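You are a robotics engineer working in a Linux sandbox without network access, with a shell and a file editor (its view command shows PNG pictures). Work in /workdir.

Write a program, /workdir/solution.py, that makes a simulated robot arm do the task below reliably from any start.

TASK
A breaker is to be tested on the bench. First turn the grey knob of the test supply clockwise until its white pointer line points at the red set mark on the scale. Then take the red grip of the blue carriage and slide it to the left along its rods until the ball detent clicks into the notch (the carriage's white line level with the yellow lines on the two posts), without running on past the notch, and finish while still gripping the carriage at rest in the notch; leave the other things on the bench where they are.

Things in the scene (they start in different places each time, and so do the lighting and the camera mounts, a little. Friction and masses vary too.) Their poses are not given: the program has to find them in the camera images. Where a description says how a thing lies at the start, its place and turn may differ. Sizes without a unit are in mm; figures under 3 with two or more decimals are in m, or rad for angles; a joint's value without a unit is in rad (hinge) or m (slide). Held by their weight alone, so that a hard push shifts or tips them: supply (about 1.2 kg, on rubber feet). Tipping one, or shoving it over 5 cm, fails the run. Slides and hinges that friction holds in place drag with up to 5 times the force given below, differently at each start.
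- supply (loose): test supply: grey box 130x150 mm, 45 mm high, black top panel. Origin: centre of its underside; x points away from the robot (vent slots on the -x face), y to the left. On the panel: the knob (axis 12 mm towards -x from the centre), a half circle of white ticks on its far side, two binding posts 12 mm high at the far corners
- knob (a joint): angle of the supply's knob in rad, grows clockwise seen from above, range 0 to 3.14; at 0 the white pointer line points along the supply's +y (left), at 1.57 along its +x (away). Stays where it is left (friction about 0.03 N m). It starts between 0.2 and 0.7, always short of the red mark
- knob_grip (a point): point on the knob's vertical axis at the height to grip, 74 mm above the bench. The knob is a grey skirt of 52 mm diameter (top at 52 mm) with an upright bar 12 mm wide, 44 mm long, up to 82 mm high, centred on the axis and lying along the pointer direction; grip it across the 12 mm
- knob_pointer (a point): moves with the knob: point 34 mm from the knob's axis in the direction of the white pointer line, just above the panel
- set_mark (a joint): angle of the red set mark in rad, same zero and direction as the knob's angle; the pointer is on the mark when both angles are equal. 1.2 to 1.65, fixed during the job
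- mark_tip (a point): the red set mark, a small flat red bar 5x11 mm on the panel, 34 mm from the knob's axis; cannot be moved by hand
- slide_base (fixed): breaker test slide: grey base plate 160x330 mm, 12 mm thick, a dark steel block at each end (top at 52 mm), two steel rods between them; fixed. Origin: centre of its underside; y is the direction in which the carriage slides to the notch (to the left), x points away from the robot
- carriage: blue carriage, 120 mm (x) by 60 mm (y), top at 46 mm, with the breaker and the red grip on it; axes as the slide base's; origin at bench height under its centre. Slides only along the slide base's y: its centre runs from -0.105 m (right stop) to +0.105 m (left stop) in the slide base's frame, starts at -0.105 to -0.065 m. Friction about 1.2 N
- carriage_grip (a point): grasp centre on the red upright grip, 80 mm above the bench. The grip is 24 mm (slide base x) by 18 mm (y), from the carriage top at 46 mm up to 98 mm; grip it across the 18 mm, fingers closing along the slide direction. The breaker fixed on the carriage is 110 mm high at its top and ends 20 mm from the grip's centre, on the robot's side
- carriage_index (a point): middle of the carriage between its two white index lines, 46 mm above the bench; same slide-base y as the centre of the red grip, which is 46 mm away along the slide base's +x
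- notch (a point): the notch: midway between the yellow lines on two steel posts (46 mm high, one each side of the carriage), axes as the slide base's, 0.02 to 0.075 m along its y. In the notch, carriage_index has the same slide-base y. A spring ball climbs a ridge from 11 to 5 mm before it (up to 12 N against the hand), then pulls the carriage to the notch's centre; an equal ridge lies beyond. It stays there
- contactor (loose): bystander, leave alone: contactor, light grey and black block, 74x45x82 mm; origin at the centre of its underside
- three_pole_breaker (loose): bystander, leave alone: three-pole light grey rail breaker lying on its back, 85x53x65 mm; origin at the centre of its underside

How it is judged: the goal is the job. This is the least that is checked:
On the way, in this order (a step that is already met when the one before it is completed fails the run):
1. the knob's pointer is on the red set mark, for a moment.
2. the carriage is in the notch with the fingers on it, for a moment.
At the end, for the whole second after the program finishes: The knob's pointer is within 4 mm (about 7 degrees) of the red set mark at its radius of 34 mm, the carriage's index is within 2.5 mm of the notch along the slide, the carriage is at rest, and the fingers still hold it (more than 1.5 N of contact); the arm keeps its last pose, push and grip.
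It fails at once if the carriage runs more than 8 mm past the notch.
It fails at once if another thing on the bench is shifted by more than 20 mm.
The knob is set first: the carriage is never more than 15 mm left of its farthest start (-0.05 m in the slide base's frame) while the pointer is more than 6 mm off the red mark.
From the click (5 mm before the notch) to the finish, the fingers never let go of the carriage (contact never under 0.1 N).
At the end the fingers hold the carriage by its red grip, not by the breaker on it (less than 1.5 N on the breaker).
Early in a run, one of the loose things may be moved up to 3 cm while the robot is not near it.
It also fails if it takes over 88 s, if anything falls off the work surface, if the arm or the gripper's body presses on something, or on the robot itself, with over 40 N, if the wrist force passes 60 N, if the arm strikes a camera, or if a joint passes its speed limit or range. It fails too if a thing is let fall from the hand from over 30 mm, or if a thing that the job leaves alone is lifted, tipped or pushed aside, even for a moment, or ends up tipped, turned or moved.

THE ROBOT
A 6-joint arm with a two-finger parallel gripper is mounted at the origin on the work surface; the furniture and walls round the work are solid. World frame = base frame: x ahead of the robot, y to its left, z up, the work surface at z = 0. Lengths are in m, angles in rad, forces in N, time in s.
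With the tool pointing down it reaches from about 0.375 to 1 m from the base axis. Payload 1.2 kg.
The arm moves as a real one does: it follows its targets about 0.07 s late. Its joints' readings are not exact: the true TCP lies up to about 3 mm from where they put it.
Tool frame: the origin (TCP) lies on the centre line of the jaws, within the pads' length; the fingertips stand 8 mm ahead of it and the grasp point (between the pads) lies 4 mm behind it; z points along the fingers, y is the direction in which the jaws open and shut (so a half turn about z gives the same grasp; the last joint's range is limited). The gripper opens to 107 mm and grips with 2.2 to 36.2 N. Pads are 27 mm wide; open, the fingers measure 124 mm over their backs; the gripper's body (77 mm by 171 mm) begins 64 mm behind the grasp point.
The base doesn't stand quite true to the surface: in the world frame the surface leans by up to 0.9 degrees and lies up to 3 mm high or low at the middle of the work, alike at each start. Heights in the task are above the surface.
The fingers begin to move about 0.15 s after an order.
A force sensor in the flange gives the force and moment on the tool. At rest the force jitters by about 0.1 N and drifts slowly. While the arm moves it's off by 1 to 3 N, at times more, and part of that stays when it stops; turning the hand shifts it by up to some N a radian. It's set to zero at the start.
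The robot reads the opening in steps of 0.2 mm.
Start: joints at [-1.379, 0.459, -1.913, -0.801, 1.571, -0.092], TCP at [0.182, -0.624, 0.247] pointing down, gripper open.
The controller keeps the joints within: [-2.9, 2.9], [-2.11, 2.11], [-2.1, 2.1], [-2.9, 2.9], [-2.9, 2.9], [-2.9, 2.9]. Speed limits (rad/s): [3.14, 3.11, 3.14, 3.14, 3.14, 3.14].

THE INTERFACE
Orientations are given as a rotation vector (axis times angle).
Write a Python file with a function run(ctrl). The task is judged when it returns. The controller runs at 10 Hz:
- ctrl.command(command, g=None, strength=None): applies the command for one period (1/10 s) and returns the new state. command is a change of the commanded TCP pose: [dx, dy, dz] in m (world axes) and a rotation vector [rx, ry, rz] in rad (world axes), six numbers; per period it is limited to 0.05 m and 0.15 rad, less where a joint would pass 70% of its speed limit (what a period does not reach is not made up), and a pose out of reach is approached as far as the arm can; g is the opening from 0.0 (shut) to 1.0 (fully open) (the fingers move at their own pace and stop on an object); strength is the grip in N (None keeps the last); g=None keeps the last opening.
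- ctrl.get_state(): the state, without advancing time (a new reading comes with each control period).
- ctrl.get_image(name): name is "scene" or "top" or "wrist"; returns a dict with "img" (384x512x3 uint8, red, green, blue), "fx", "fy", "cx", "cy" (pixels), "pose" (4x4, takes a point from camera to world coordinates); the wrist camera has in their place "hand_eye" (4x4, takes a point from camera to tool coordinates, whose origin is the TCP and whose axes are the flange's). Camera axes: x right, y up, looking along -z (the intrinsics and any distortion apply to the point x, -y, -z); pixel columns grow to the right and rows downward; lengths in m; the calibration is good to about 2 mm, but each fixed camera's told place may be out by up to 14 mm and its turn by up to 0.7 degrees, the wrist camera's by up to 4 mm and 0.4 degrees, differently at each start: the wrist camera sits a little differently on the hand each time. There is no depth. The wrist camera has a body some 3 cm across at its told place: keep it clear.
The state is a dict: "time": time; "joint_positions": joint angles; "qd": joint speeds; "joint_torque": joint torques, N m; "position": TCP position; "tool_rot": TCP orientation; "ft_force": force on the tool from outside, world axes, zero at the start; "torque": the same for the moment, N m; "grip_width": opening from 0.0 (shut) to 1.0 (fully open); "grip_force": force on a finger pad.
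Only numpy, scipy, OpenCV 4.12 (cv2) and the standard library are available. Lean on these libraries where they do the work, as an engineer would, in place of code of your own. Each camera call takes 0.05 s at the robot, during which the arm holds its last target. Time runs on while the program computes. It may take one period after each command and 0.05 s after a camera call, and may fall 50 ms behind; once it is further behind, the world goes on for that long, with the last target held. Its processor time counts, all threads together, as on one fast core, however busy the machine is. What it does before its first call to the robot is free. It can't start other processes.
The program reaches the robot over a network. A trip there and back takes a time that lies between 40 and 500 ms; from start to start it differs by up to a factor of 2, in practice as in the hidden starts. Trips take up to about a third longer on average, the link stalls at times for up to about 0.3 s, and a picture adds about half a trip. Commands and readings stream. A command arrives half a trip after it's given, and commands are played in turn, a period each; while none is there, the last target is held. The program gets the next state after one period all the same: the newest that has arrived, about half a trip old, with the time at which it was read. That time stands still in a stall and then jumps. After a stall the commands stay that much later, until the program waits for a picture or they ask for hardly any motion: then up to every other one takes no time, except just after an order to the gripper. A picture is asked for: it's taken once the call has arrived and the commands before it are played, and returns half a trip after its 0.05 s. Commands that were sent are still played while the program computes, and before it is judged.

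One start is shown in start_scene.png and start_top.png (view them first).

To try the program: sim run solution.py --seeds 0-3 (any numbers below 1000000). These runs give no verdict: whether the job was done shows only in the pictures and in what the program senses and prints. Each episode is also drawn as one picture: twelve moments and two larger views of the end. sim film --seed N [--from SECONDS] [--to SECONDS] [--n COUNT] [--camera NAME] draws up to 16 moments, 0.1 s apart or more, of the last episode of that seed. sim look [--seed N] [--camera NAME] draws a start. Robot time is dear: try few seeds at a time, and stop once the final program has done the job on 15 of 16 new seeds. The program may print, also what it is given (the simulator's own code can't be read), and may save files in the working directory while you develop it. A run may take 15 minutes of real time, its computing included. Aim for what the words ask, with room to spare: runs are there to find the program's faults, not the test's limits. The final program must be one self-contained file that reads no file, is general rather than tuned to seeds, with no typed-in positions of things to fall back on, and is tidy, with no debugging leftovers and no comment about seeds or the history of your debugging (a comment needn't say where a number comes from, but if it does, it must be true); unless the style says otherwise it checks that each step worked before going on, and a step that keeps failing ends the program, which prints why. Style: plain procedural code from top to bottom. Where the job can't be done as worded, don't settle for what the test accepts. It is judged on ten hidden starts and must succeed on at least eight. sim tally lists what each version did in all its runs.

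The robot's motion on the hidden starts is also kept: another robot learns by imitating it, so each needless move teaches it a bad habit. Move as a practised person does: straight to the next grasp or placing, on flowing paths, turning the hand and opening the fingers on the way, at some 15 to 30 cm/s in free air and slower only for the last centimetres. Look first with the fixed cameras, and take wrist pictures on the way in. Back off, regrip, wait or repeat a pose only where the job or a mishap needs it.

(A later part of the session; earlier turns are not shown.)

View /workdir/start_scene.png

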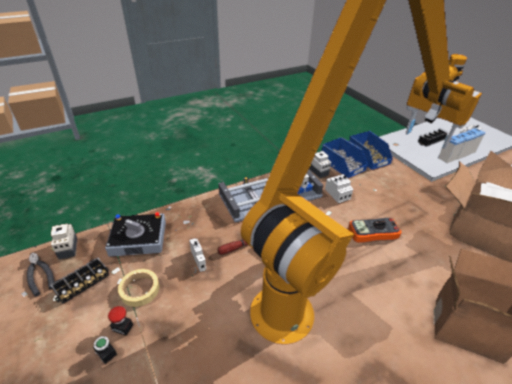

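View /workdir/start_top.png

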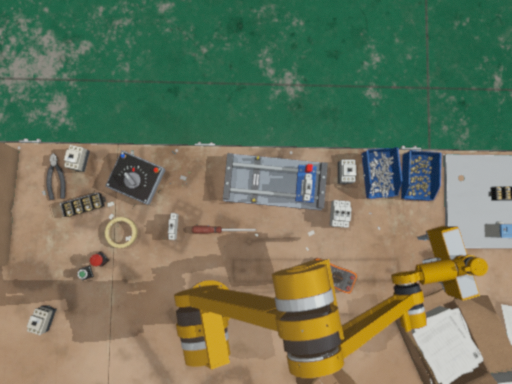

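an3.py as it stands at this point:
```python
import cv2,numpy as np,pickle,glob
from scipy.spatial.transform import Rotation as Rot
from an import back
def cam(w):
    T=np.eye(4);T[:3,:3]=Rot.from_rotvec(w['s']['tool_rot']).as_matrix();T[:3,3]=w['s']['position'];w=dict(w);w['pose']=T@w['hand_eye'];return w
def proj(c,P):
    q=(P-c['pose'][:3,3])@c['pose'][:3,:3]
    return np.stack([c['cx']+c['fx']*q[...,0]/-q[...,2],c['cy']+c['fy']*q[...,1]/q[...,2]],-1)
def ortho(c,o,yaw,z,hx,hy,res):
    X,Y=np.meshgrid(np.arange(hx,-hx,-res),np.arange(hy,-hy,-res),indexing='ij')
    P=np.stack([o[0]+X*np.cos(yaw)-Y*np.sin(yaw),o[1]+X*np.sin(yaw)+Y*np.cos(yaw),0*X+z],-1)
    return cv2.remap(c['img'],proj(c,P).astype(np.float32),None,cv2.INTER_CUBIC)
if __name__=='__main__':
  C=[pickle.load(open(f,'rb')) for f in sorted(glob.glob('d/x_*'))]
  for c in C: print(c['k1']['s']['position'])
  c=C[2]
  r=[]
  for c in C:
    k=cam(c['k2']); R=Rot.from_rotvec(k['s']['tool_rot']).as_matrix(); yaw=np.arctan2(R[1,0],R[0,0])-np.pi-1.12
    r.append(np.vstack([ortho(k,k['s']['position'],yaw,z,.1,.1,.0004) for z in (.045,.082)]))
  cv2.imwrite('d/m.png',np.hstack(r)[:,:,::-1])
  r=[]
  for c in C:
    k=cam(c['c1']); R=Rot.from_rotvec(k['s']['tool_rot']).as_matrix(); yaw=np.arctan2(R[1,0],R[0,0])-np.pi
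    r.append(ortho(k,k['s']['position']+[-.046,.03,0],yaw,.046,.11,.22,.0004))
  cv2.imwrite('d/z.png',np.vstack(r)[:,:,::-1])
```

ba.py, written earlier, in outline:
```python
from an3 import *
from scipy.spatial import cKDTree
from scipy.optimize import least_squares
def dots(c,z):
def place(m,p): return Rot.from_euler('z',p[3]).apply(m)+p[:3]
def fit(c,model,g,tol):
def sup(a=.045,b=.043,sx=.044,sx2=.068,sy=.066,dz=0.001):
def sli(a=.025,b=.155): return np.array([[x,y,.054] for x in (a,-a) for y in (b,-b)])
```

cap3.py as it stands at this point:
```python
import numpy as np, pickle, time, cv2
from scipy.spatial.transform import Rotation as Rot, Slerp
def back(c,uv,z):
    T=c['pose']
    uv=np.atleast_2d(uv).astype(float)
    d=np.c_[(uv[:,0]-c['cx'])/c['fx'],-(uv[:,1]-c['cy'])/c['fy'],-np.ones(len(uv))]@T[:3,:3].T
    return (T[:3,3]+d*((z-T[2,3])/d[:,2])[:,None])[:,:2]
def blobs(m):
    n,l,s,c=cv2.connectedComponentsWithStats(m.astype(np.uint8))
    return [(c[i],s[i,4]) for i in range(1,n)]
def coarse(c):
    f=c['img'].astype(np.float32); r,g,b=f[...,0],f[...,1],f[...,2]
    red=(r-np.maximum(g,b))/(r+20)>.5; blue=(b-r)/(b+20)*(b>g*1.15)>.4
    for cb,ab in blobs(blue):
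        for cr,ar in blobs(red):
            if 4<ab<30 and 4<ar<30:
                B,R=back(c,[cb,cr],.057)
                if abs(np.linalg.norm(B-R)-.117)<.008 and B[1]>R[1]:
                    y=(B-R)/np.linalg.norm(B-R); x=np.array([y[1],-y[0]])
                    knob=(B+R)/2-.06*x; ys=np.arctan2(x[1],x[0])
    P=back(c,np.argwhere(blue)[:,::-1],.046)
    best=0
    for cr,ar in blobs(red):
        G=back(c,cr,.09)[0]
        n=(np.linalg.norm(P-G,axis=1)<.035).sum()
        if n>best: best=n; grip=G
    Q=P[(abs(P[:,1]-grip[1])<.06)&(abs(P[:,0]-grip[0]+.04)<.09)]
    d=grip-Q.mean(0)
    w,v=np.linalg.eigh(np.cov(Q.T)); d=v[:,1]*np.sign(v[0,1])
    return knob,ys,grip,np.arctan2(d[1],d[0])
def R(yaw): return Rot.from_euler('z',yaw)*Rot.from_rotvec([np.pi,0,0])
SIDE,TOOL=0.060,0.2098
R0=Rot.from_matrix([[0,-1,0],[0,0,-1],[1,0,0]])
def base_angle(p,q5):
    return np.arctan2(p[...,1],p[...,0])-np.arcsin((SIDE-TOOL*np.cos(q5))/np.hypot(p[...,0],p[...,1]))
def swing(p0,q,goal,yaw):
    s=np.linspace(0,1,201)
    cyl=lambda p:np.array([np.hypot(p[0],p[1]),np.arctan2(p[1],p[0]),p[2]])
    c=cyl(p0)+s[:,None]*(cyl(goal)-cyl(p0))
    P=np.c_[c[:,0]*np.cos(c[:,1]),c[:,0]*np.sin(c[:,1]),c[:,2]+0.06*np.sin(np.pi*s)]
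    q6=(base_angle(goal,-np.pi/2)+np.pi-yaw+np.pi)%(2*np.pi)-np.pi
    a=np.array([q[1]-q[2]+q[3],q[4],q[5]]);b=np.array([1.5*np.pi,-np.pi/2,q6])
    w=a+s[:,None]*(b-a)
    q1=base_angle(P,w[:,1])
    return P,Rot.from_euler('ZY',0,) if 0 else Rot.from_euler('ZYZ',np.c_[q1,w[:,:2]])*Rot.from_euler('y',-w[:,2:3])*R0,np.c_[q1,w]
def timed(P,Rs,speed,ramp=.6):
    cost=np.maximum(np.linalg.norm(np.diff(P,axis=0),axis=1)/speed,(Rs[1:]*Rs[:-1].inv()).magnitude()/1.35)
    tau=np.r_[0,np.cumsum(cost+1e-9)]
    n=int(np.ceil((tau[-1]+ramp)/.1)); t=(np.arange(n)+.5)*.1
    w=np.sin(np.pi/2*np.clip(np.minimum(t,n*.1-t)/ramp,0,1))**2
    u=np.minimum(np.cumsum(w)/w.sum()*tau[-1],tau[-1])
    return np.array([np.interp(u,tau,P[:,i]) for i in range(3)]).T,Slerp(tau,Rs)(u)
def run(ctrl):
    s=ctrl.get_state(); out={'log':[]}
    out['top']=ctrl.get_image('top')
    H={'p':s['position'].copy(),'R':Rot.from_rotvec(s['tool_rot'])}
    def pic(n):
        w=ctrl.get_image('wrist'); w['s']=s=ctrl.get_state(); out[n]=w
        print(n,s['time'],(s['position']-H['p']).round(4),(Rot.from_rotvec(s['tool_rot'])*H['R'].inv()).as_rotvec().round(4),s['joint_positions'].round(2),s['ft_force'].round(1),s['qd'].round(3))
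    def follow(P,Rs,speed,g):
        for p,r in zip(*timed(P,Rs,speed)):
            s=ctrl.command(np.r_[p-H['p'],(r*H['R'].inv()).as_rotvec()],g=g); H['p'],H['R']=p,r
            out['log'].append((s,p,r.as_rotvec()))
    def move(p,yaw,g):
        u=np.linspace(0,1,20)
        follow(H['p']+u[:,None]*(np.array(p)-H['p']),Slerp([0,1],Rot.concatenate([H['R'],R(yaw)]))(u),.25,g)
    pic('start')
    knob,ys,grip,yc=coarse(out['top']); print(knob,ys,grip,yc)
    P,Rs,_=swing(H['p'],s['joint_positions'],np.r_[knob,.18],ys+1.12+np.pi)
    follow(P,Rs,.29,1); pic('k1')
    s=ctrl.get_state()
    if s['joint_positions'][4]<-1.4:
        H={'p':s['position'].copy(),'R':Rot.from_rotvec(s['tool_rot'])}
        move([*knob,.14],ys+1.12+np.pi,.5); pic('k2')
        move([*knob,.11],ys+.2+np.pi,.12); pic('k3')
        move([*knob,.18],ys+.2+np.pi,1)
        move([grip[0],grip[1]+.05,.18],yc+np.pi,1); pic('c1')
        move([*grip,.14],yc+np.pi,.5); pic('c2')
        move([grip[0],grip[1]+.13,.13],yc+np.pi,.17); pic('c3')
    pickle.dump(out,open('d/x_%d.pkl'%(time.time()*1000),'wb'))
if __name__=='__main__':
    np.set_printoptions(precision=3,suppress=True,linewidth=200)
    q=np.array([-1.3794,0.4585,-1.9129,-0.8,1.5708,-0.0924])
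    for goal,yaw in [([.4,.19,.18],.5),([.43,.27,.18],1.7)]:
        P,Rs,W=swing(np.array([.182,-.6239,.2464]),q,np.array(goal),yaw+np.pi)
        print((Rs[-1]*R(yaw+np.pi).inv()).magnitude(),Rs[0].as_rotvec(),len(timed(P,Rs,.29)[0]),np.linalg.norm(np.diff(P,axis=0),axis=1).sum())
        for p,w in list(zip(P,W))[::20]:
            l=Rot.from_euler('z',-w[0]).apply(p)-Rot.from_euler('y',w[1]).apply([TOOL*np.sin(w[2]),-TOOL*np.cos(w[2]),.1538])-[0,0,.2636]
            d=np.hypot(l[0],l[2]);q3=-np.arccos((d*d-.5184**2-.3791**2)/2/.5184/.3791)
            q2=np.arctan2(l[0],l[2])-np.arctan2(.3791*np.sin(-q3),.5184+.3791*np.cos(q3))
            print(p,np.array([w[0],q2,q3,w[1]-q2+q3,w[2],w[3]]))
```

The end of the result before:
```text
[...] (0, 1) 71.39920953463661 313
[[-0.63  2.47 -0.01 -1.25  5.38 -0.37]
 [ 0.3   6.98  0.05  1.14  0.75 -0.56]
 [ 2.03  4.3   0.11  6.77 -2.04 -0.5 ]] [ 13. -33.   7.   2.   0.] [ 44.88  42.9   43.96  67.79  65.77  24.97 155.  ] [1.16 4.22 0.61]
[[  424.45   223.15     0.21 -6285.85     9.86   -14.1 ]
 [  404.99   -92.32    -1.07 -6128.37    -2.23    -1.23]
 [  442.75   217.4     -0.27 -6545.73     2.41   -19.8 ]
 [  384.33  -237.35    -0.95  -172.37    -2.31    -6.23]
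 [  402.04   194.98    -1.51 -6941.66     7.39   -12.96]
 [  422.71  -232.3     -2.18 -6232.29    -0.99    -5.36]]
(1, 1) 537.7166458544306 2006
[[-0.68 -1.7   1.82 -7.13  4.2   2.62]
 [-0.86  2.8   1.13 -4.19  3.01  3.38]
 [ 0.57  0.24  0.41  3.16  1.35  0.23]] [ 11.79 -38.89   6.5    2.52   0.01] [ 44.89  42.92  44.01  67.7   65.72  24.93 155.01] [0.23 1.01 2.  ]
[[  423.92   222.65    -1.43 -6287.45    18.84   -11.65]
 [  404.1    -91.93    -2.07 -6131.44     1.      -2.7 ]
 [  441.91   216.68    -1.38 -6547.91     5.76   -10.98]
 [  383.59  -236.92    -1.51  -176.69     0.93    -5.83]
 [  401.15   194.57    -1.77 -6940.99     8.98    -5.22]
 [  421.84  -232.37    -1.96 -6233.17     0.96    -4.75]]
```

```bash
cd /workdir; cat > an4.py <<'E'
from an3 import *
r=[]
for f in sorted(glob.glob('d/x_*')):
  c=pickle.load(open(f,'rb')); row=[]
  for k in ['start','k1','c1']:
    f=cv2.GaussianBlur(c[k]['img'].astype(np.float32),(0,0),.7); R,G,B=f[...,0],f[...,1],f[...,2]
    ch=(B-R)/(B+R)
    print(k,np.median(ch[270:290,155:165]),np.median(ch[270:290,395:405]),np.median(ch[310:330,110:125]))
    row.append(cv2.resize(np.hstack([np.clip(ch[215:340,a:a+90]*800,0,255).astype(np.uint8) for a in (115,355)]),None,fx=3,fy=3,interpolation=0))
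  r.append(np.hstack(row))
cv2.imwrite('d/m.png',np.vstack(r))
E
python3 an4.py
python3 - <<'E'
s=open('/workdir/cap3.py').read()
a=s.index("        move([*knob,.14]"); b=s.index("    pickle.dump")
s=s[:a]+"""        for i,(z,y) in enumerate([(.18,1.9),(.18,.3),(.18,-.6),(.115,-.6),(.115,.5),(.115,1.9)]):
            move([*knob,z],ys+y+np.pi,1); pic('k%d'%(i+2))
"""+s[b:].replace('d/x_','d/y_')
open('/workdir/cap4.py','w').write(s)
E
sim run cap4.py --seeds 3-5 | grep -v '^    [ks]'
```

View /workdir/d/m.png

```text
start 0.22674699 0.22954446 0.038909994
k1 0.2193405 0.22025505 0.038082346
c1 0.22614267 0.227667 0.038422264
start 0.20093904 0.13781795 0.0035037762
k1 0.19203725 0.15122673 0.0038090525
c1 0.19633064 0.17029575 0.0041453177
start 0.2149595 0.21656293 0.023435127
k1 0.21109638 0.21030189 0.022887744
c1 0.21497987 0.21392034 0.022937894
seed 3: ran (17.06 s)
  peaks (forces smoothed over 0.04 s; joint_speed as a share of its limit): {'wrist_N': 1.29, 'joint_speed': 0.51}
  printed:
    [0.40456766 0.25769339] 0.3365751715080199 [ 0.43290609 -0.24663439] -0.16500227821047359
seed 4: ran (17.32 s)
  peaks (forces smoothed over 0.04 s; joint_speed as a share of its limit): {'wrist_N': 1.56, 'joint_speed': 0.43}
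  printed:
    [0.4328175  0.25412258] -0.2110608720042894 [ 0.46125435 -0.10265845] 0.0016725642823559833
seed 5: ran (17.35 s)
  peaks (forces smoothed over 0.04 s; joint_speed as a share of its limit): {'wrist_N': 2.23, 'joint_speed': 0.43}
  printed:
    [0.36300501 0.23820412] 0.1672132115843702 [ 0.4534106  -0.20352896] 0.19153477284777778
seed 3 drawn, picture: /workdir/pics/film_11_3.png
seed 4 drawn, picture: /workdir/pics/film_11_4.png
seed 5 drawn, picture: /workdir/pics/film_11_5.png
3 run
```

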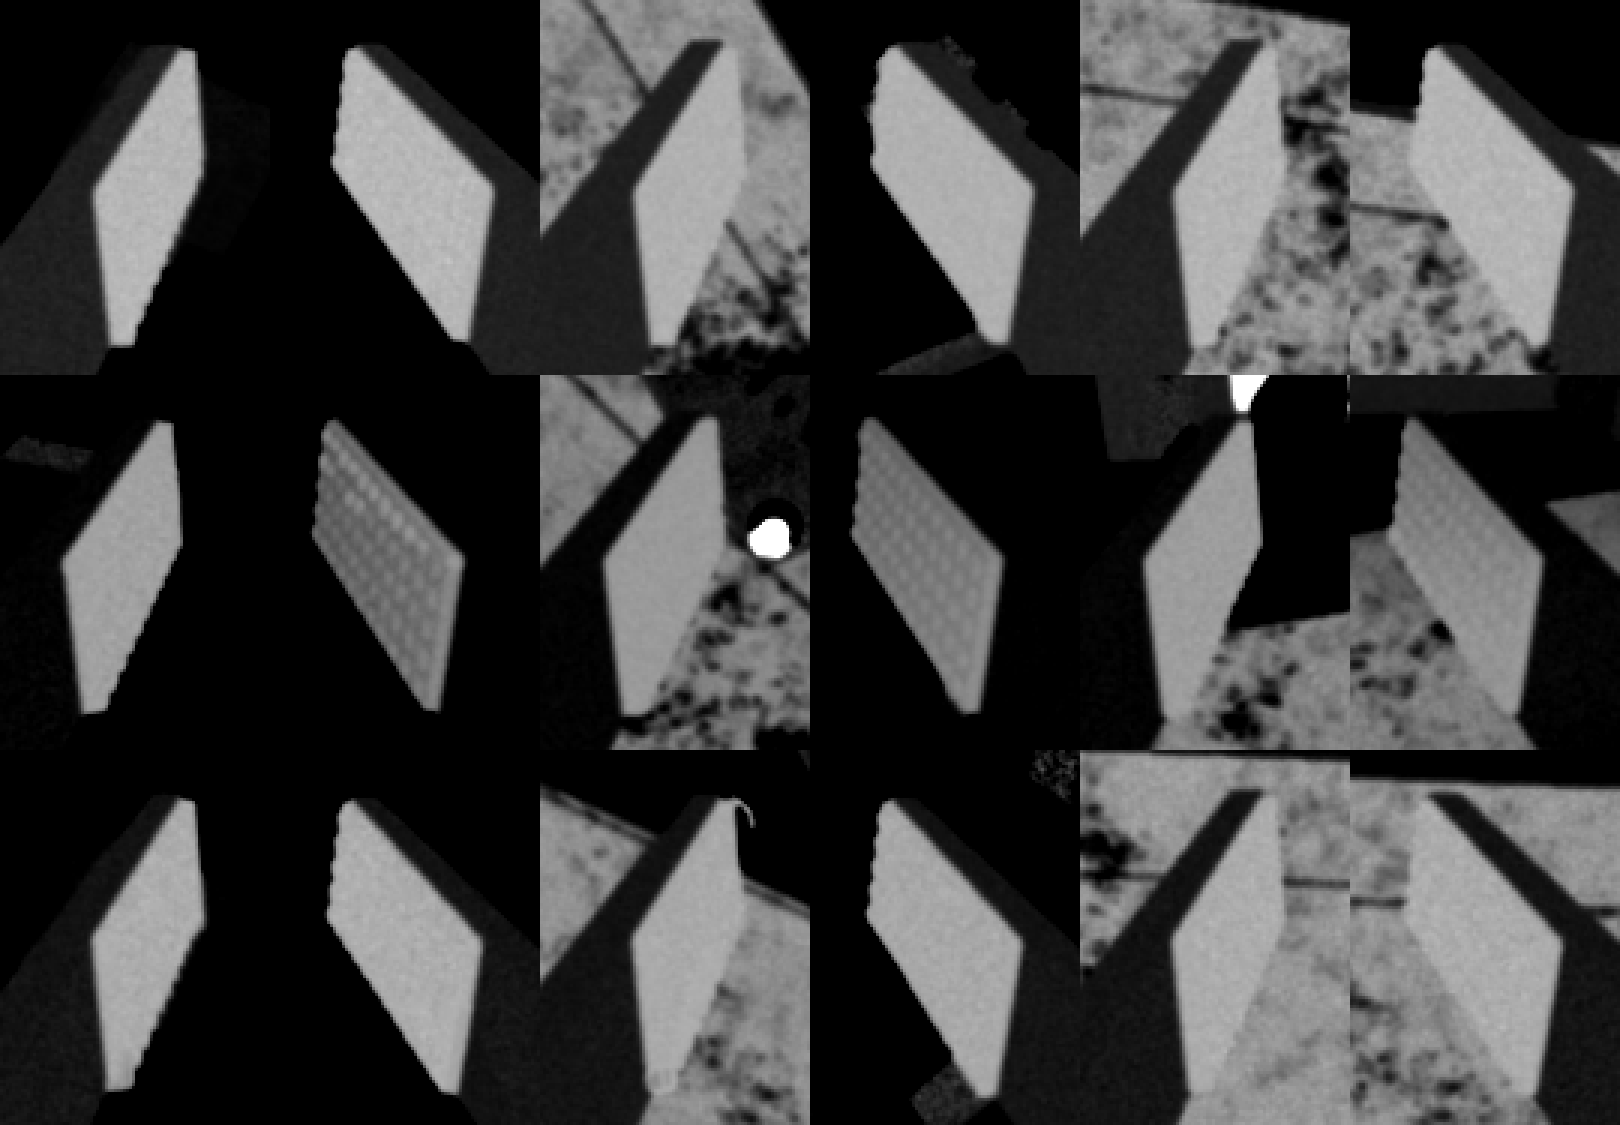

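```bash
cd /workdir; cat > ba3.py <<'E'
from ba import *
C=[pickle.load(open(f,'rb')) for f in sorted(glob.glob('d/y_*'))]
V=[]
sm0=sup(.045,.043,.044,.068,.066)
for j,c in enumerate(C):
    s=c['k1']['s']; R=Rot.from_rotvec(s['tool_rot']).as_matrix(); yaw=np.arctan2(R[1,0],R[0,0])-np.pi
    for k in ['k%d'%i for i in range(1,8)]:
        p,ok,uv,e=fit(cam(c[k]),sm0,np.r_[s['position'][:2],yaw-1.12],.002)
        print(j,k,p*[1e3,1e3,1e3,57.3],ok.sum(),e)
        if ok.sum()>=8: V.append((j,k,p,ok,uv))
def pads(img):
    f=cv2.GaussianBlur(img.astype(np.float32),(0,0),.7); ch=(f[...,2]-f[...,0])/(f[...,2]+f[...,0]); out=[]
    for u,v in [(162,279),(402,277)]:
        m=(ch>.5*np.median(ch[v-6:v+7,u-4:u+5])).astype(np.uint8); m=cv2.morphologyEx(m,cv2.MORPH_OPEN,np.ones((3,3)))
        n,l,s,cc=cv2.connectedComponentsWithStats(m); out.append((cc[l[v,u]],s[l[v,u],4]))
    return out
def he(w,d):
    H=w['hand_eye'].copy(); H[:3,3]+=d[:3]*1e-3; H[:3,:3]=Rot.from_rotvec(d[3:]*1e-3).as_matrix()@H[:3,:3]; w=dict(w); w['hand_eye']=H; return w
def W(x,j,k):
    w=he(C[j][k],x[:18].reshape(3,6)[j]); K=x[23:26]; w['fx']+=K[0];w['fy']+=K[0];w['cx']+=K[1];w['cy']+=K[2]; return w
def res(x):
    D=x[:18].reshape(3,6); sm=sup(*(x[18:23]*1e-3)); K=x[23:26]; Pz=x[26:].reshape(3,6)*1e-3
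    r=[D[:,:3].ravel()/2.,D[:,3:].ravel()/3.5,K/2,Pz[:,4:].ravel()/.01,(x[18:23]-x0[18:23])/1]
    for j,k,p,ok,uv in V:
        q=Pz[j]; r.append((proj(cam(W(x,j,k)),Rot.from_euler('ZXY',q[3:]).apply(sm[ok])+q[:3])-uv[ok]).ravel()/.3)
    return np.concatenate(r)
P0=np.zeros((3,6))
for j,k,p,ok,uv in V:
    if k[1]=='1': P0[j,:4]=p*1e3
x0=np.r_[np.zeros(18),45,43,44,68,66,0,0,0,P0.ravel()]
r=least_squares(res,x0,loss='soft_l1',max_nfev=40); x=r.x
print(r.cost,len(r.fun));print(x[:18].reshape(3,6),x[18:23],x[23:26]);print(x[26:].reshape(3,6))
for j in range(3):
    w=W(x,j,'start'); w['pose']=w['hand_eye']; pp=pads(w['img']); print(pp, back(w,[p[0] for p in pp],-.0185)*1e3)
for f in sorted(glob.glob('d/x_*')): print(pads(pickle.load(open(f,'rb'))['start']['img']))
pickle.dump((x,V),open('d/ba3.pk','wb'))
E
python3 ba3.py
```

```text
0 k1 [ 427.9   261.01    1.73 -341.27] 15 0.4353061250067212
0 k2 [ 428.7   261.06    1.42 -341.12] 16 0.34746503876844276
0 k3 [ 427.72  260.54    2.18 -341.43] 16 0.43569960086834
0 k4 [ 427.76  261.12    1.02 -341.45] 10 0.3485357325779628
0 k5 [ 427.64  261.35    1.   -341.35] 13 0.8164591509380473
0 k6 [ 427.41  260.32    2.16 -341.16] 13 0.35379467115735286
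0 k7 [ 428.62  260.54    1.86 -341.14] 15 0.4482932304509835
1 k1 [ 459.59  245.27   -2.43 -372.11] 15 0.3420621019526016
1 k2 [ 461.07  244.78   -2.91 -371.9 ] 14 0.16207567307507226
1 k3 [ 459.64  245.55   -2.82 -372.32] 13 0.18131238868471738
1 k4 [ 460.02  246.41   -2.74 -372.31] 15 0.20799991834232023
1 k5 [ 460.05  246.51   -3.11 -372.19] 15 0.4007052477218792
1 k6 [ 459.34  245.29   -2.53 -372.09] 13 0.24564044483599434
1 k7 [ 460.86  244.41   -2.61 -371.9 ] 15 0.35183003694984977
2 k1 [ 335.45  250.95   -1.67 -350.94] 15 0.197332535718892
2 k2 [ 338.43  250.14   -3.   -350.78] 16 0.23268436149328378
2 k3 [ 334.53  253.19   -2.62 -351.1 ] 15 0.18535519934387906
2 k4 [ 335.39  256.14   -1.96 -351.2 ] 17 0.1621083698257768
2 k5 [ 335.26  255.92   -2.1  -351.05] 16 0.3840510031257135
2 k6 [ 334.42  251.97   -2.28 -350.8 ] 13 0.24032892204692752
2 k7 [ 338.47  249.9    -2.32 -350.73] 15 0.17615577433832239
219.0001978465717 642
[[-1.68 -0.38  0.23 -2.52  1.08 -0.06]
 [-1.95  0.12  0.11 -0.04 -0.02 -0.13]
 [-3.98 -0.42  0.25  2.58 -0.86 -0.13]] [45.18 43.12 44.07 68.37 66.17] [-1.56  0.17  0.94]
[[  428.95   261.75     0.99 -5955.6      6.73   -21.25]
 [  461.68   245.88    -3.1  -6492.99     8.74   -19.15]
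 [  338.59   253.84    -2.67 -6125.2      4.25   -19.18]]
[(array([160.53, 276.05]), np.int32(2117)), (array([401.43, 274.72]), np.int32(2767))] [[ -2.83 -56.79 -18.5 ]
 [ -2.32  58.06 -18.5 ]]
[(array([162.99, 270.17]), np.int32(1951)), (array([397.47, 268.22]), np.int32(2518))] [[ -0.28 -55.27 -18.5 ]
 [  0.74  55.93 -18.5 ]]
[(array([163.7 , 266.99]), np.int32(1975)), (array([401.06, 266.62]), np.int32(2636))] [[ -0.75 -55.69 -18.5 ]
 [ -0.4   56.5  -18.5 ]]
[(array([163.98, 279.81]), np.int32(2096)), (array([402.64, 278.32]), np.int32(2782))]
[(array([155.44, 278.13]), np.int32(2166)), (array([394.15, 276.91]), np.int32(2565))]
[(array([163.56, 278.85]), np.int32(2045)), (array([399.78, 279.31]), np.int32(2656))]
```

```bash
cd /workdir; cat > solution.py <<'E'
"""Set the test supply's knob to the red mark, then slide the carriage into its notch.

The top camera finds both things roughly; one wrist picture on the way in to each
gives its exact place. The place of a thing is (x, y, z, yaw) in the world frame.
"""
import cv2
import numpy as np
from scipy.ndimage import map_coordinates
from scipy.optimize import least_squares
from scipy.spatial import cKDTree
from scipy.spatial.transform import Rotation, Slerp

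# The robot
PERIOD = 0.1
FULL_OPENING = 0.107
GRASP_BEHIND_TCP = 0.004
ARM_SIDE_OFFSET = 0.060     # of the wrist from the plane through the base axis
TOOL_LENGTH = 0.2098        # from the axis of joint 5 to the TCP
TOOL_AT_ZERO = Rotation.from_matrix([[0, -1, 0], [0, 0, -1], [1, 0, 0]])
# Middles of the open pads' outlines as the wrist camera sees them, in the tool frame
PAD_MIDDLES = np.array([[-0.0010, -0.0557, -0.0185], [-0.0010, 0.0565, -0.0185]])

# Motion
SPEED = 0.28
TURN_SPEED = 1.35
SLIDE_SPEED = 0.15
CLICK_SPEED = 0.03
APPROACH_OPENING = 0.042
KNOB_STRENGTH = 25.0
CARRIAGE_STRENGTH = 20.0
FORCE_LIMIT = 35.0
KNOB_LOOK_HEIGHT = 0.185
SLIDE_LOOK_HEIGHT = 0.20
TRIES = 3

# The supply, with the origin on the bench under the knob's axis
PANEL_HEIGHT = 0.046
TICK_ANGLES = np.linspace(0, np.pi, 13)
TICK_RADII = np.where(np.arange(13) % 3, 0.043, 0.045)
PANEL_DOTS = np.array(
    [[r * np.sin(a), r * np.cos(a), PANEL_HEIGHT] for r, a in zip(TICK_RADII, TICK_ANGLES)]
    + [[x, y, PANEL_HEIGHT] for x in (-0.044, 0.068) for y in (-0.066, 0.066)])
POST_HEIGHT, POST_SPACING, POSTS_AHEAD = 0.057, 0.116, 0.061
BAR_TOP, BAR_WIDTH, BAR_GRASP_HEIGHT = 0.082, 0.012, 0.074
MIDDLE_START_ANGLE = 0.45

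# The slide, in its base's frame
BLOCK_SCREWS = np.array([[x, y, 0.054] for x in (-0.025, 0.025) for y in (-0.155, 0.155)])
CARRIAGE_TOP = 0.046
CARRIAGE_SCREWS = np.array([[x, y, CARRIAGE_TOP] for x in (-0.042, 0.042) for y in (-0.021, 0.021)])
NOTCH_POST_X = 0.070
GRIP_X, GRIP_WIDTH, GRIP_HEIGHT = 0.046, 0.018, 0.080
BREAKER_MARGIN = 0.002      # the fingers hold the grip this far off centre, away from the breaker
MIDDLE_START_Y = -0.085


class StepFailed(Exception):
    """A step did not work, and the job cannot go on."""


# ---------------------------------------------------------------- geometry

def wrap(angle):
    return (angle + np.pi) % (2 * np.pi) - np.pi


def to_world(place, points):
    return np.asarray(points) @ Rotation.from_euler("z", place[3]).as_matrix().T + place[:3]


def to_local(place, points):
    return (np.asarray(points) - place[:3]) @ Rotation.from_euler("z", place[3]).as_matrix()


def facing(yaw):
    """The tool pointing down with the wrist camera behind it, seen along yaw."""
    return Rotation.from_euler("ZX", [yaw + np.pi, np.pi])


def project(view, points):
    local = (points - view["pose"][:3, 3]) @ view["pose"][:3, :3]
    return np.stack([view["cx"] - view["fx"] * local[..., 0] / local[..., 2],
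                     view["cy"] + view["fy"] * local[..., 1] / local[..., 2]], axis=-1)


def unproject(view, pixels, height):
    """Where the rays through the pixels meet the level plane at this height."""
    u, v = np.reshape(pixels, (-1, 2)).T
    rays = np.c_[(u - view["cx"]) / view["fx"], (view["cy"] - v) / view["fy"], -np.ones(len(u))]
    rays = rays @ view["pose"][:3, :3].T
    return view["pose"][:3, 3] + rays * (height - view["pose"][2, 3]) / rays[:, 2:]


def sample(view, image, points):
    pixels = project(view, points)
    return map_coordinates(image, [pixels[..., 1], pixels[..., 0]], order=1)


def polar_grid(angles, radii, height, aside=0.0):
    """Points round the knob's axis, one row for each knob angle."""
    a, r = np.meshgrid(angles, radii, indexing="ij")
    return np.stack([r * np.sin(a) + aside * np.cos(a), r * np.cos(a) - aside * np.sin(a),
                     np.full_like(a, height)], axis=-1)


def peak_middle(positions, profile, half_width):
    """The middle of the upper half of the profile's highest peak."""
    near = np.abs(positions - positions[profile.argmax()]) < half_width
    return np.average(positions, weights=near * np.maximum(profile - profile.max() / 2, 0))


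# ---------------------------------------------------------------- vision
# Colours are ratios and brightness is a logarithm, so that shadows matter little.

def channels(view):
    return cv2.split(view["img"].astype(np.float32))


def redness(view):
    r, g, b = channels(view)
    return (r - np.maximum(g, b)) / (r + 20)


def blueness(view):
    r, g, b = channels(view)
    return (b - r) / (b + 20) * (b > 1.15 * g)


def yellowness(view):
    r, g, b = channels(view)
    return (np.minimum(r, g) - b) / (np.maximum(r, g) + 20)


def whiteness(view):
    r, g, _ = channels(view)
    return np.log(cv2.GaussianBlur(np.minimum(r, g), (0, 0), 0.6) + 10)


def blobs(view, mask, height, smallest, largest):
    """World points of the mask's blobs whose size (m) lies in the given range."""
    pixel = (view["pose"][2, 3] - height) / view["fx"]
    _, _, stats, middles = cv2.connectedComponentsWithStats(mask.astype(np.uint8), connectivity=4)
    keep = (np.sqrt(stats[:, 4]) * pixel > smallest) & (stats[:, 2:4].max(axis=1) * pixel < largest)
    return unproject(view, middles[keep], height)


def light_dots(view, height):
    """World points of small light things, such as ticks and screw heads."""
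    size = int(0.011 * view["fx"] / (view["pose"][2, 3] - height)) | 1
    disc = cv2.getStructuringElement(cv2.MORPH_ELLIPSE, (size, size))
    contrast = cv2.morphologyEx(whiteness(view), cv2.MORPH_TOPHAT, disc)
    mask = contrast > np.maximum(0.3, 0.5 * cv2.dilate(contrast, np.ones((3, 3))))
    return blobs(view, mask, height, 0.002, 0.015)


def fit_dots(view, model, guess, reach, tolerance, needed):
    """The place near the guess that lays the model's points on light dots, or None."""
    dots = light_dots(view, guess[2] + model[0, 2])
    place, most = None, needed - 1
    for yaw in guess[3] + np.linspace(-0.2, 0.2, 21):
        origins = (dots[:, None] - to_world([0, 0, 0, yaw], model)).reshape(-1, 3)
        origins = origins[np.linalg.norm(origins - guess[:3], axis=1) < reach]
        votes = cKDTree(origins).query_ball_point(origins, tolerance, return_length=True)
        if len(votes) and votes.max() > most:
            place, most = np.r_[origins[votes.argmax()], yaw], votes.max()
    if place is None:
        return None
    pixels = project(view, dots)
    for gate in (2000 * tolerance, 3.0, 2.0):
        gaps, nearest = cKDTree(pixels).query(project(view, to_world(place, model)))
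        seen = gaps < gate
        if seen.sum() < needed:
            return None
        place = least_squares(
            lambda p: (project(view, to_world(p, model[seen])) - pixels[nearest[seen]]).ravel(),
            place, loss="soft_l1", f_scale=0.5, x_scale=0.001).x
    return place if abs(place[2]) < 0.015 else None


def calibrate_wrist_camera(picture):
    """The hand-eye pose, shifted so that the open finger pads appear where they are."""
    r, _, b = (cv2.GaussianBlur(c, (0, 0), 0.7) for c in channels(picture))
    tint = (b - r) / (b + r + 1)
    told = picture["hand_eye"]
    seen = []
    for u, v in project(dict(picture, pose=told), PAD_MIDDLES).round().astype(int):
        mask = (tint > 0.5 * np.median(tint[v - 6:v + 7, u - 4:u + 5])).astype(np.uint8)
        mask = cv2.morphologyEx(mask, cv2.MORPH_OPEN, np.ones((3, 3)))
        _, labels, _, middles = cv2.connectedComponentsWithStats(mask)
        seen.append(middles[labels[v, u]])
    fit = least_squares(
        lambda shift: (project(dict(picture, pose=told), PAD_MIDDLES - shift) - seen).ravel(),
        np.zeros(3), x_scale=0.001)
    if np.abs(fit.fun).max() > 2.5 or np.abs(fit.x).max() > 0.008:
        print("The finger pads are not clear in the picture: using the told camera mount.")
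        return told
    hand_eye = told.copy()
    hand_eye[:3, 3] += fit.x
    return hand_eye


def spot_supply(view):
    """Rough place of the supply: a blue and a red binding post on a dark panel."""
    light = whiteness(view)
    panel = polar_grid(np.linspace(np.pi, 2 * np.pi, 12), [0.035], PANEL_HEIGHT)
    found = []
    for blue in blobs(view, blueness(view) > 0.35, POST_HEIGHT, 0.004, 0.025):
        for red in blobs(view, redness(view) > 0.45, POST_HEIGHT, 0.004, 0.025):
            left = blue - red
            if abs(np.linalg.norm(left) - POST_SPACING) < 0.01 and left[1] > 0:
                posts = np.r_[(blue + red)[:2] / 2, 0, np.arctan2(-left[0], left[1])]
                place = np.r_[to_world(posts, [-POSTS_AHEAD, 0, 0]), posts[3]]
                found.append((np.median(sample(view, light, to_world(place, panel))), place))
    return min(found, key=lambda f: f[0])[1] if found else None


def spot_grip(view):
    """Rough place of the carriage's grip: a red blob at the far end of a blue plate."""
    blue = (blueness(view) > 0.3).astype(np.float32)
    strips = np.array([[x - GRIP_X, y, CARRIAGE_TOP]
                       for x in np.linspace(-0.055, 0.055, 12) for y in (-0.027, -0.02, 0.02, 0.027)])
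    yaws = np.linspace(-0.6, 0.6, 41)
    turned = np.array([to_world([0, 0, 0, yaw], strips) for yaw in yaws])
    place, best = None, 0.3
    for red in blobs(view, redness(view) > 0.45, GRIP_HEIGHT, 0.012, 0.07):
        cover = sample(view, blue, turned + [red[0], red[1], 0]).mean(axis=1)
        if cover.max() > best:
            place, best = np.r_[red[:2], 0, peak_middle(yaws, cover, 0.4)], cover.max()
    return place


def read_pointer(view, supply, angles):
    """The angle of the white line on the knob's bar, or None."""
    light = whiteness(view)
    radii = np.linspace(0.005, 0.020, 16)
    left, line, right = (sample(view, light, to_world(supply, polar_grid(angles, radii, BAR_TOP, aside)))
                         for aside in (-0.003, 0.0, 0.003))
    contrast = np.clip(line - np.maximum(left, right), -0.1, 0.3).mean(axis=1)
    return peak_middle(angles, contrast, 0.2) if contrast.max() > 0.04 else None


def read_mark(view, supply):
    """The angle of the red set mark, or None."""
    angles = np.arange(0.9, 1.95, 0.005)
    ring = to_world(supply, polar_grid(angles, np.linspace(0.031, 0.037, 7), PANEL_HEIGHT))
    red = np.clip(sample(view, redness(view), ring), 0, 0.5).mean(axis=1)
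    return peak_middle(angles, red, 0.2) if red.max() > 0.3 else None


def read_notch(view, slide):
    """The notch's y on the slide, from the yellow line on the far post, or None."""
    ys = np.arange(0.01, 0.085, 0.0002)
    top = np.array([[[NOTCH_POST_X + dx, y, CARRIAGE_TOP] for dx in (-0.001, 0.001, 0.003)] for y in ys])
    yellow = sample(view, yellowness(view), to_world(slide, top)).mean(axis=1)
    return peak_middle(ys, yellow, 0.004) if yellow.max() > 0.25 else None


def read_carriage(view, slide, guess):
    """The carriage's y on the slide, from its screw heads, or None."""
    dots = to_local(slide, light_dots(view, slide[2] + CARRIAGE_TOP))
    shifts = (dots[:, None] - CARRIAGE_SCREWS).reshape(-1, 3)
    ys = shifts[(np.abs(shifts[:, 0]) < 0.0025) & (np.abs(shifts[:, 1] - guess) < 0.005), 1]
    return np.median(ys) if len(ys) else None


# ---------------------------------------------------------------- motion
# `hand` holds the commanded pose and the wrist camera's mount.

def follow(ctrl, hand, points, turns, seconds, ramp, opening=None):
    """Run along a path whose pieces take `seconds` each, easing in and out over `ramp`."""
    clock = np.r_[0, np.cumsum(seconds + 1e-9)]
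    count = int(np.ceil((clock[-1] + ramp) / PERIOD)) | 1
    times = (np.arange(count) + 0.5) * PERIOD
    pace = np.sin(np.pi / 2 * np.minimum(np.minimum(times, times[::-1]) / ramp, 1)) ** 2
    ticks = np.minimum(np.cumsum(pace) / pace.sum(), 1) * clock[-1]
    targets = np.transpose([np.interp(ticks, clock, axis) for axis in points.T])
    g = None if opening is None else opening / FULL_OPENING
    unloaded = ctrl.get_state()["ft_force"]
    for point, turn in zip(targets, Slerp(clock, turns)(ticks)):
        state = ctrl.command(np.r_[point - hand["point"], (turn * hand["turn"].inv()).as_rotvec()], g=g)
        hand.update(point=point, turn=turn)
        if np.linalg.norm(state["ft_force"] - unloaded) > FORCE_LIMIT:
            raise StepFailed("the hand ran into something")


def durations(points, turns, speed):
    return np.maximum(np.linalg.norm(np.diff(points, axis=0), axis=1) / speed,
                      (turns[1:] * turns[:-1].inv()).magnitude() / TURN_SPEED)


def glide(ctrl, hand, guides, turn, opening=None, turning=(0.0, 1.0), ramp=0.4):
    """Move on the Bezier curve along the guides to the last, turning over a part of it."""
    s = np.linspace(0, 1, 61)
    points = np.array([hand["point"], *guides])[:, None]
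    while len(points) > 1:
        points = points[:-1] * (1 - s[:, None]) + points[1:] * s[:, None]
    share = np.sin(np.pi / 2 * np.interp(s, turning, (0, 1))) ** 2
    turns = Slerp([0, 1], Rotation.concatenate([hand["turn"], turn]))(share)
    follow(ctrl, hand, points[0], turns, durations(points[0], turns, SPEED), ramp, opening)


def descend(ctrl, hand, point, turn):
    """Curve down to a grasp, lined up with it well above it."""
    above = np.r_[point[:2], hand["point"][2] - 0.015]
    glide(ctrl, hand, [above, above, point], turn, APPROACH_OPENING, turning=(0.0, 0.7), ramp=0.5)


def base_angle(points, joint5):
    """Joint 1 for these TCP positions."""
    x, y = points[..., 0], points[..., 1]
    return np.arctan2(y, x) - np.arcsin((ARM_SIDE_OFFSET - TOOL_LENGTH * np.cos(joint5)) / np.hypot(x, y))


def swing_in(ctrl, hand, goal, yaw):
    """Swing round the base to the goal, rolling the wrist over on the way.

    With joint 5 positive, as at the start, the elbow's limit keeps a downward tool some
    0.6 m out at bench height; with it negative the work is within reach. The path is laid
    out in the wrist's joints and run at an even pace in an odd number of periods, so that
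    the singular pose at its middle falls between two commands.
    """
    s = np.linspace(0, 1, 121)
    ends = [[np.hypot(p[0], p[1]), np.arctan2(p[1], p[0]), p[2]] for p in (hand["point"], goal)]
    radius, bearing, height = np.linspace(*ends, len(s)).T
    points = np.c_[radius * np.cos(bearing), radius * np.sin(bearing), height + 0.06 * np.sin(np.pi * s)]
    q = ctrl.get_state()["joint_positions"]
    pitch, joint5, joint6 = np.linspace(
        [q[1] - q[2] + q[3], q[4], q[5]],
        [1.5 * np.pi, -np.pi / 2, wrap(base_angle(goal, -np.pi / 2) - yaw)], len(s)).T
    turns = (Rotation.from_euler("ZYZ", np.c_[base_angle(points, joint5), pitch, joint5])
             * Rotation.from_rotvec(np.outer(joint6, [0, -1, 0])) * TOOL_AT_ZERO)
    seconds = durations(points, turns, SPEED)
    follow(ctrl, hand, points, turns, np.full_like(seconds, seconds.max()), 0.6)


def look(ctrl, hand):
    """A wrist picture with its camera pose, and the state of the arm at rest."""
    picture = ctrl.get_image("wrist")
    state = ctrl.get_state()
    for _ in range(10):
        if np.abs(state["qd"]).max() < 0.03:
            break
        state = ctrl.command(np.zeros(6))
    tool = np.eye(4)
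    tool[:3, :3] = Rotation.from_rotvec(state["tool_rot"]).as_matrix()
    tool[:3, 3] = state["position"]
    return dict(picture, pose=tool @ hand["hand_eye"], state=state)


def holds(state, width):
    return state["grip_force"] > 3 and abs(state["grip_width"] * FULL_OPENING - width) < 0.003


def grasp(ctrl, width, strength, name):
    for _ in range(25):
        if holds(ctrl.command(np.zeros(6), g=0.0, strength=strength), width):
            return
    raise StepFailed(f"the fingers did not close on {name}")


def release(ctrl, width):
    for _ in range(25):
        state = ctrl.command(np.zeros(6), g=APPROACH_OPENING / FULL_OPENING)
        if state["grip_width"] * FULL_OPENING > width + 0.001:
            return
    raise StepFailed("the fingers did not open")


# ---------------------------------------------------------------- the job

def survey(ctrl):
    """Rough places of the supply and the carriage's grip."""
    for _ in range(TRIES):
        view = ctrl.get_image("top")
        supply, grip = spot_supply(view), spot_grip(view)
        if supply is not None and grip is not None:
            return supply, grip
    raise StepFailed("the top camera does not show the " + ("supply" if supply is None else "carriage"))


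def pointing(supply, angle):
    """World yaw of a knob angle."""
    return supply[3] + np.pi / 2 - angle


def go_to_supply(ctrl, hand, supply):
    """Go above the knob; returns the supply's place and the pointer's and mark's angles."""
    above = to_world(supply, [0, 0, KNOB_LOOK_HEIGHT])
    swing_in(ctrl, hand, above, pointing(supply, MIDDLE_START_ANGLE))
    view = look(ctrl, hand)
    state = view["state"]
    if state["joint_positions"][4] > 0 or np.linalg.norm(state["position"] - above) > 0.05:
        raise StepFailed("the arm did not get above the supply")
    hand.update(point=state["position"], turn=Rotation.from_rotvec(state["tool_rot"]))
    for attempt in range(TRIES):
        if attempt:
            above = to_world(supply, [0.015 * attempt, 0, KNOB_LOOK_HEIGHT + 0.015 * attempt])
            glide(ctrl, hand, [above], facing(pointing(supply, MIDDLE_START_ANGLE)))
            view = look(ctrl, hand)
        place = fit_dots(view, PANEL_DOTS, supply, 0.08, 0.002, 10)
        if place is not None:
            supply = place
            pointer = read_pointer(view, supply, np.arange(0.0, 0.9, 0.01))
            mark = read_mark(view, supply)
            if pointer is not None and mark is not None:
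                return supply, pointer, mark
    raise StepFailed("the wrist camera does not show the knob and its mark")


def set_knob(ctrl, hand, supply, pointer, mark):
    axis = to_world(supply, [0, 0, BAR_GRASP_HEIGHT - GRASP_BEHIND_TCP])
    descend(ctrl, hand, axis, facing(pointing(supply, pointer)))
    look(ctrl, hand)  #DEV
    grasp(ctrl, BAR_WIDTH, KNOB_STRENGTH, "the knob")
    look(ctrl, hand)  #DEV
    glide(ctrl, hand, [axis], facing(pointing(supply, mark)), ramp=0.3)
    view = look(ctrl, hand)
    release(ctrl, BAR_WIDTH)


def go_to_slide(ctrl, hand, grip):
    """Go above the slide; returns its place and the carriage's and notch's y on it."""
    above = to_world(grip, [0.01, 0.07, SLIDE_LOOK_HEIGHT])
    lifted = np.r_[hand["point"][:2], SLIDE_LOOK_HEIGHT]
    glide(ctrl, hand, [lifted, lifted, above], facing(grip[3]), turning=(0.2, 1.0), ramp=0.5)
    for attempt in range(TRIES):
        if attempt:
            above = to_world(grip, [0.01, 0.07 - 0.015 * attempt, SLIDE_LOOK_HEIGHT + 0.025 * attempt])
            glide(ctrl, hand, [above], facing(grip[3]))
        view = look(ctrl, hand)
        seen = spot_grip(view)
        if seen is None:
            continue
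        grip = np.r_[seen[:3], grip[3]]
        guess = np.r_[to_world(grip, [-GRIP_X, -MIDDLE_START_Y, 0]), grip[3]]
        slide = fit_dots(view, BLOCK_SCREWS, guess, 0.035, 0.005, 3)
        if slide is not None:
            carriage = read_carriage(view, slide, to_local(slide, grip[:3])[1])
            notch = read_notch(view, slide)
            if carriage is not None and notch is not None:
                return slide, carriage, notch
    raise StepFailed("the wrist camera does not show the carriage and the notch")


def slide_to_notch(ctrl, hand, slide, carriage, notch):
    ys = np.linspace(carriage, notch, 101)
    points = to_world(slide, [[GRIP_X + BREAKER_MARGIN, y, GRIP_HEIGHT - GRASP_BEHIND_TCP] for y in ys])
    descend(ctrl, hand, points[0], facing(slide[3]))
    look(ctrl, hand)  #DEV
    grasp(ctrl, GRIP_WIDTH, CARRIAGE_STRENGTH, "the carriage's grip")
    turns = Rotation.concatenate([hand["turn"]] * len(ys))
    speeds = np.interp(notch - ys[1:], [0.012, 0.04], [CLICK_SPEED, SLIDE_SPEED])
    follow(ctrl, hand, points, turns, durations(points, turns, speeds), 0.3)
    view = look(ctrl, hand)
    for _ in range(10): ctrl.command(np.zeros(6))  #DEV


def run(ctrl):
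    state = ctrl.get_state()
    hand = {"point": state["position"], "turn": Rotation.from_rotvec(state["tool_rot"])}
    try:
        supply, grip = survey(ctrl)
        hand["hand_eye"] = calibrate_wrist_camera(ctrl.get_image("wrist"))
        set_knob(ctrl, hand, *go_to_supply(ctrl, hand, supply))
        slide_to_notch(ctrl, hand, *go_to_slide(ctrl, hand, grip))
    except StepFailed as reason:
        print(f"Stopped: {reason}.")
E
cat > off.py <<'E'
from solution import *
import pickle,glob,time
from an3 import cam
np.set_printoptions(precision=2,suppress=True,linewidth=200)
U=[1e3,1e3,1e3,57.3]
for f in sorted(glob.glob('d/[xy]_*')):
    c=pickle.load(open(f,'rb')); t=time.time()
    s,g=spot_supply(c['top']),spot_grip(c['top']); t1=time.time()
    he=calibrate_wrist_camera(c['start']); t2=time.time()
    print('top',s*U,g*U,'he',(he-c['start']['hand_eye'])[:3,3]*1e3,round(t1-t,3),round(t2-t1,3))
    for k in c:
      if k[0]=='k' and c[k]['s']['position'][2]>.17:
        v=cam(dict(c[k],hand_eye=he)); t=time.time()
        p=fit_dots(v,PANEL_DOTS,s,.08,.002,10)
        if p is None: print(k,None); continue
        print('  ',k,p*U,read_pointer(v,p,np.arange(0,.9,.01)),read_mark(v,p),round(time.time()-t,3))
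    if 'c1' in c:
        v=cam(dict(c['c1'],hand_eye=he)); t=time.time(); g2=spot_grip(v)
        p=fit_dots(v,BLOCK_SCREWS,np.r_[to_world(np.r_[g2[:3],g[3]],[-GRIP_X,.085,0]),g[3]],.035,.005,3)
        l=to_local(p,g2[:3]); print('   slide',g2*U,p*U,l*1e3,read_carriage(v,p,l[1]),read_notch(v,p),round(time.time()-t,3))
E
python3 off.py
```

```text
top [428.4  239.7    0.    -0.05] [ 466.19 -160.2     0.      8.19] he [ 1.21 -1.27  2.01] 0.039 0.007
   k1 [423.95 222.64   0.03  -0.09] 0.5639363369463799 1.6092782564137627 0.039
   slide [ 461.2  -160.68    0.     10.09] [404.94 -92.93  -1.98   8.87] [ 45.14 -75.61   1.98] -0.07588569350216144 0.020771793847212644 0.041
top [405.39 243.21   0.   -14.77] [ 401.09 -316.73    0.     -9.24] he [0.5  2.74 1.82] 0.039 0.006
   k1 [441.87 217.78  -0.42 -14.93] 0.5280822504512828 1.388103812141402 0.026
   slide [ 412.6  -335.95    0.     -8.66] [ 384.25 -237.5    -1.55   -9.89] [ 44.83 -92.13   1.55] -0.0929664510693102 0.049970973778207084 0.042
top [395.47 188.89   0.   -36.91] [ 481.46 -315.17    0.      3.81] he [ 2.07 -0.62  0.69] 0.026 0.007
   k1 [400.47 195.9   -0.76 -37.68] 0.4953434204722985 1.5257167072006697 0.026
   slide [ 471.02 -317.54    0.      4.  ] [ 422.02 -231.19   -1.21    2.86] [ 44.63 -88.69   1.21] -0.08868734837449452 0.02827303692084388 0.025
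top [403.33 256.5    0.    19.63] [ 434.75 -247.57    0.     -7.04] he [-1.19 -0.08  2.73] 0.017 0.004
   k1 [428.11 262.24  -1.24  18.78] 0.2293032910193962 1.390762404542267 0.021
   k2 [428.01 261.97  -0.83  18.89] 0.2165772996569472 1.3942438331436593 0.02
   k3 [428.93 261.28  -1.13  18.56] 0.23616670498381254 1.3939795302831315 0.022
   k4 [428.85 260.71  -1.5   18.59] 0.24511340151364655 1.400007301416803 0.019
top [431.29 253.96   0.   -11.88] [ 462.68 -102.54    0.      0.05] he [-1.85 -0.02 -1.63] 0.017 0.005
   k1 [460.7  246.72  -0.59 -12.12] 0.5032104857124459 1.3676361401445767 0.019
   k2 [460.84 246.59  -0.94 -11.92] 0.487784498136378 1.3666538665327936 0.018
   k3 [461.51 245.69  -1.16 -12.29] 0.5136263533449705 1.3709978895780084 0.019
   k4 [461.29 245.04  -1.1  -12.3 ] 0.5119846354768656 1.375423479771162 0.022
top [362.38 237.72   0.     9.36] [ 454.81 -204.37    0.     10.14] he [-3.89 -0.9  -0.35] 0.017 0.005
   k1 [337.38 254.38  -0.99   9.04] 0.20486115189356072 1.3686964094194154 0.019
   k2 [337.43 253.87  -2.05   9.22] 0.1904735245906154 1.367752971259615 0.018
   k3 [338.37 254.1   -1.96   8.92] 0.21584969609270246 1.3684321335319378 0.02
   k4 [338.48 253.7   -1.21   8.82] 0.2152853824773292 1.3740059276966703 0.021
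```

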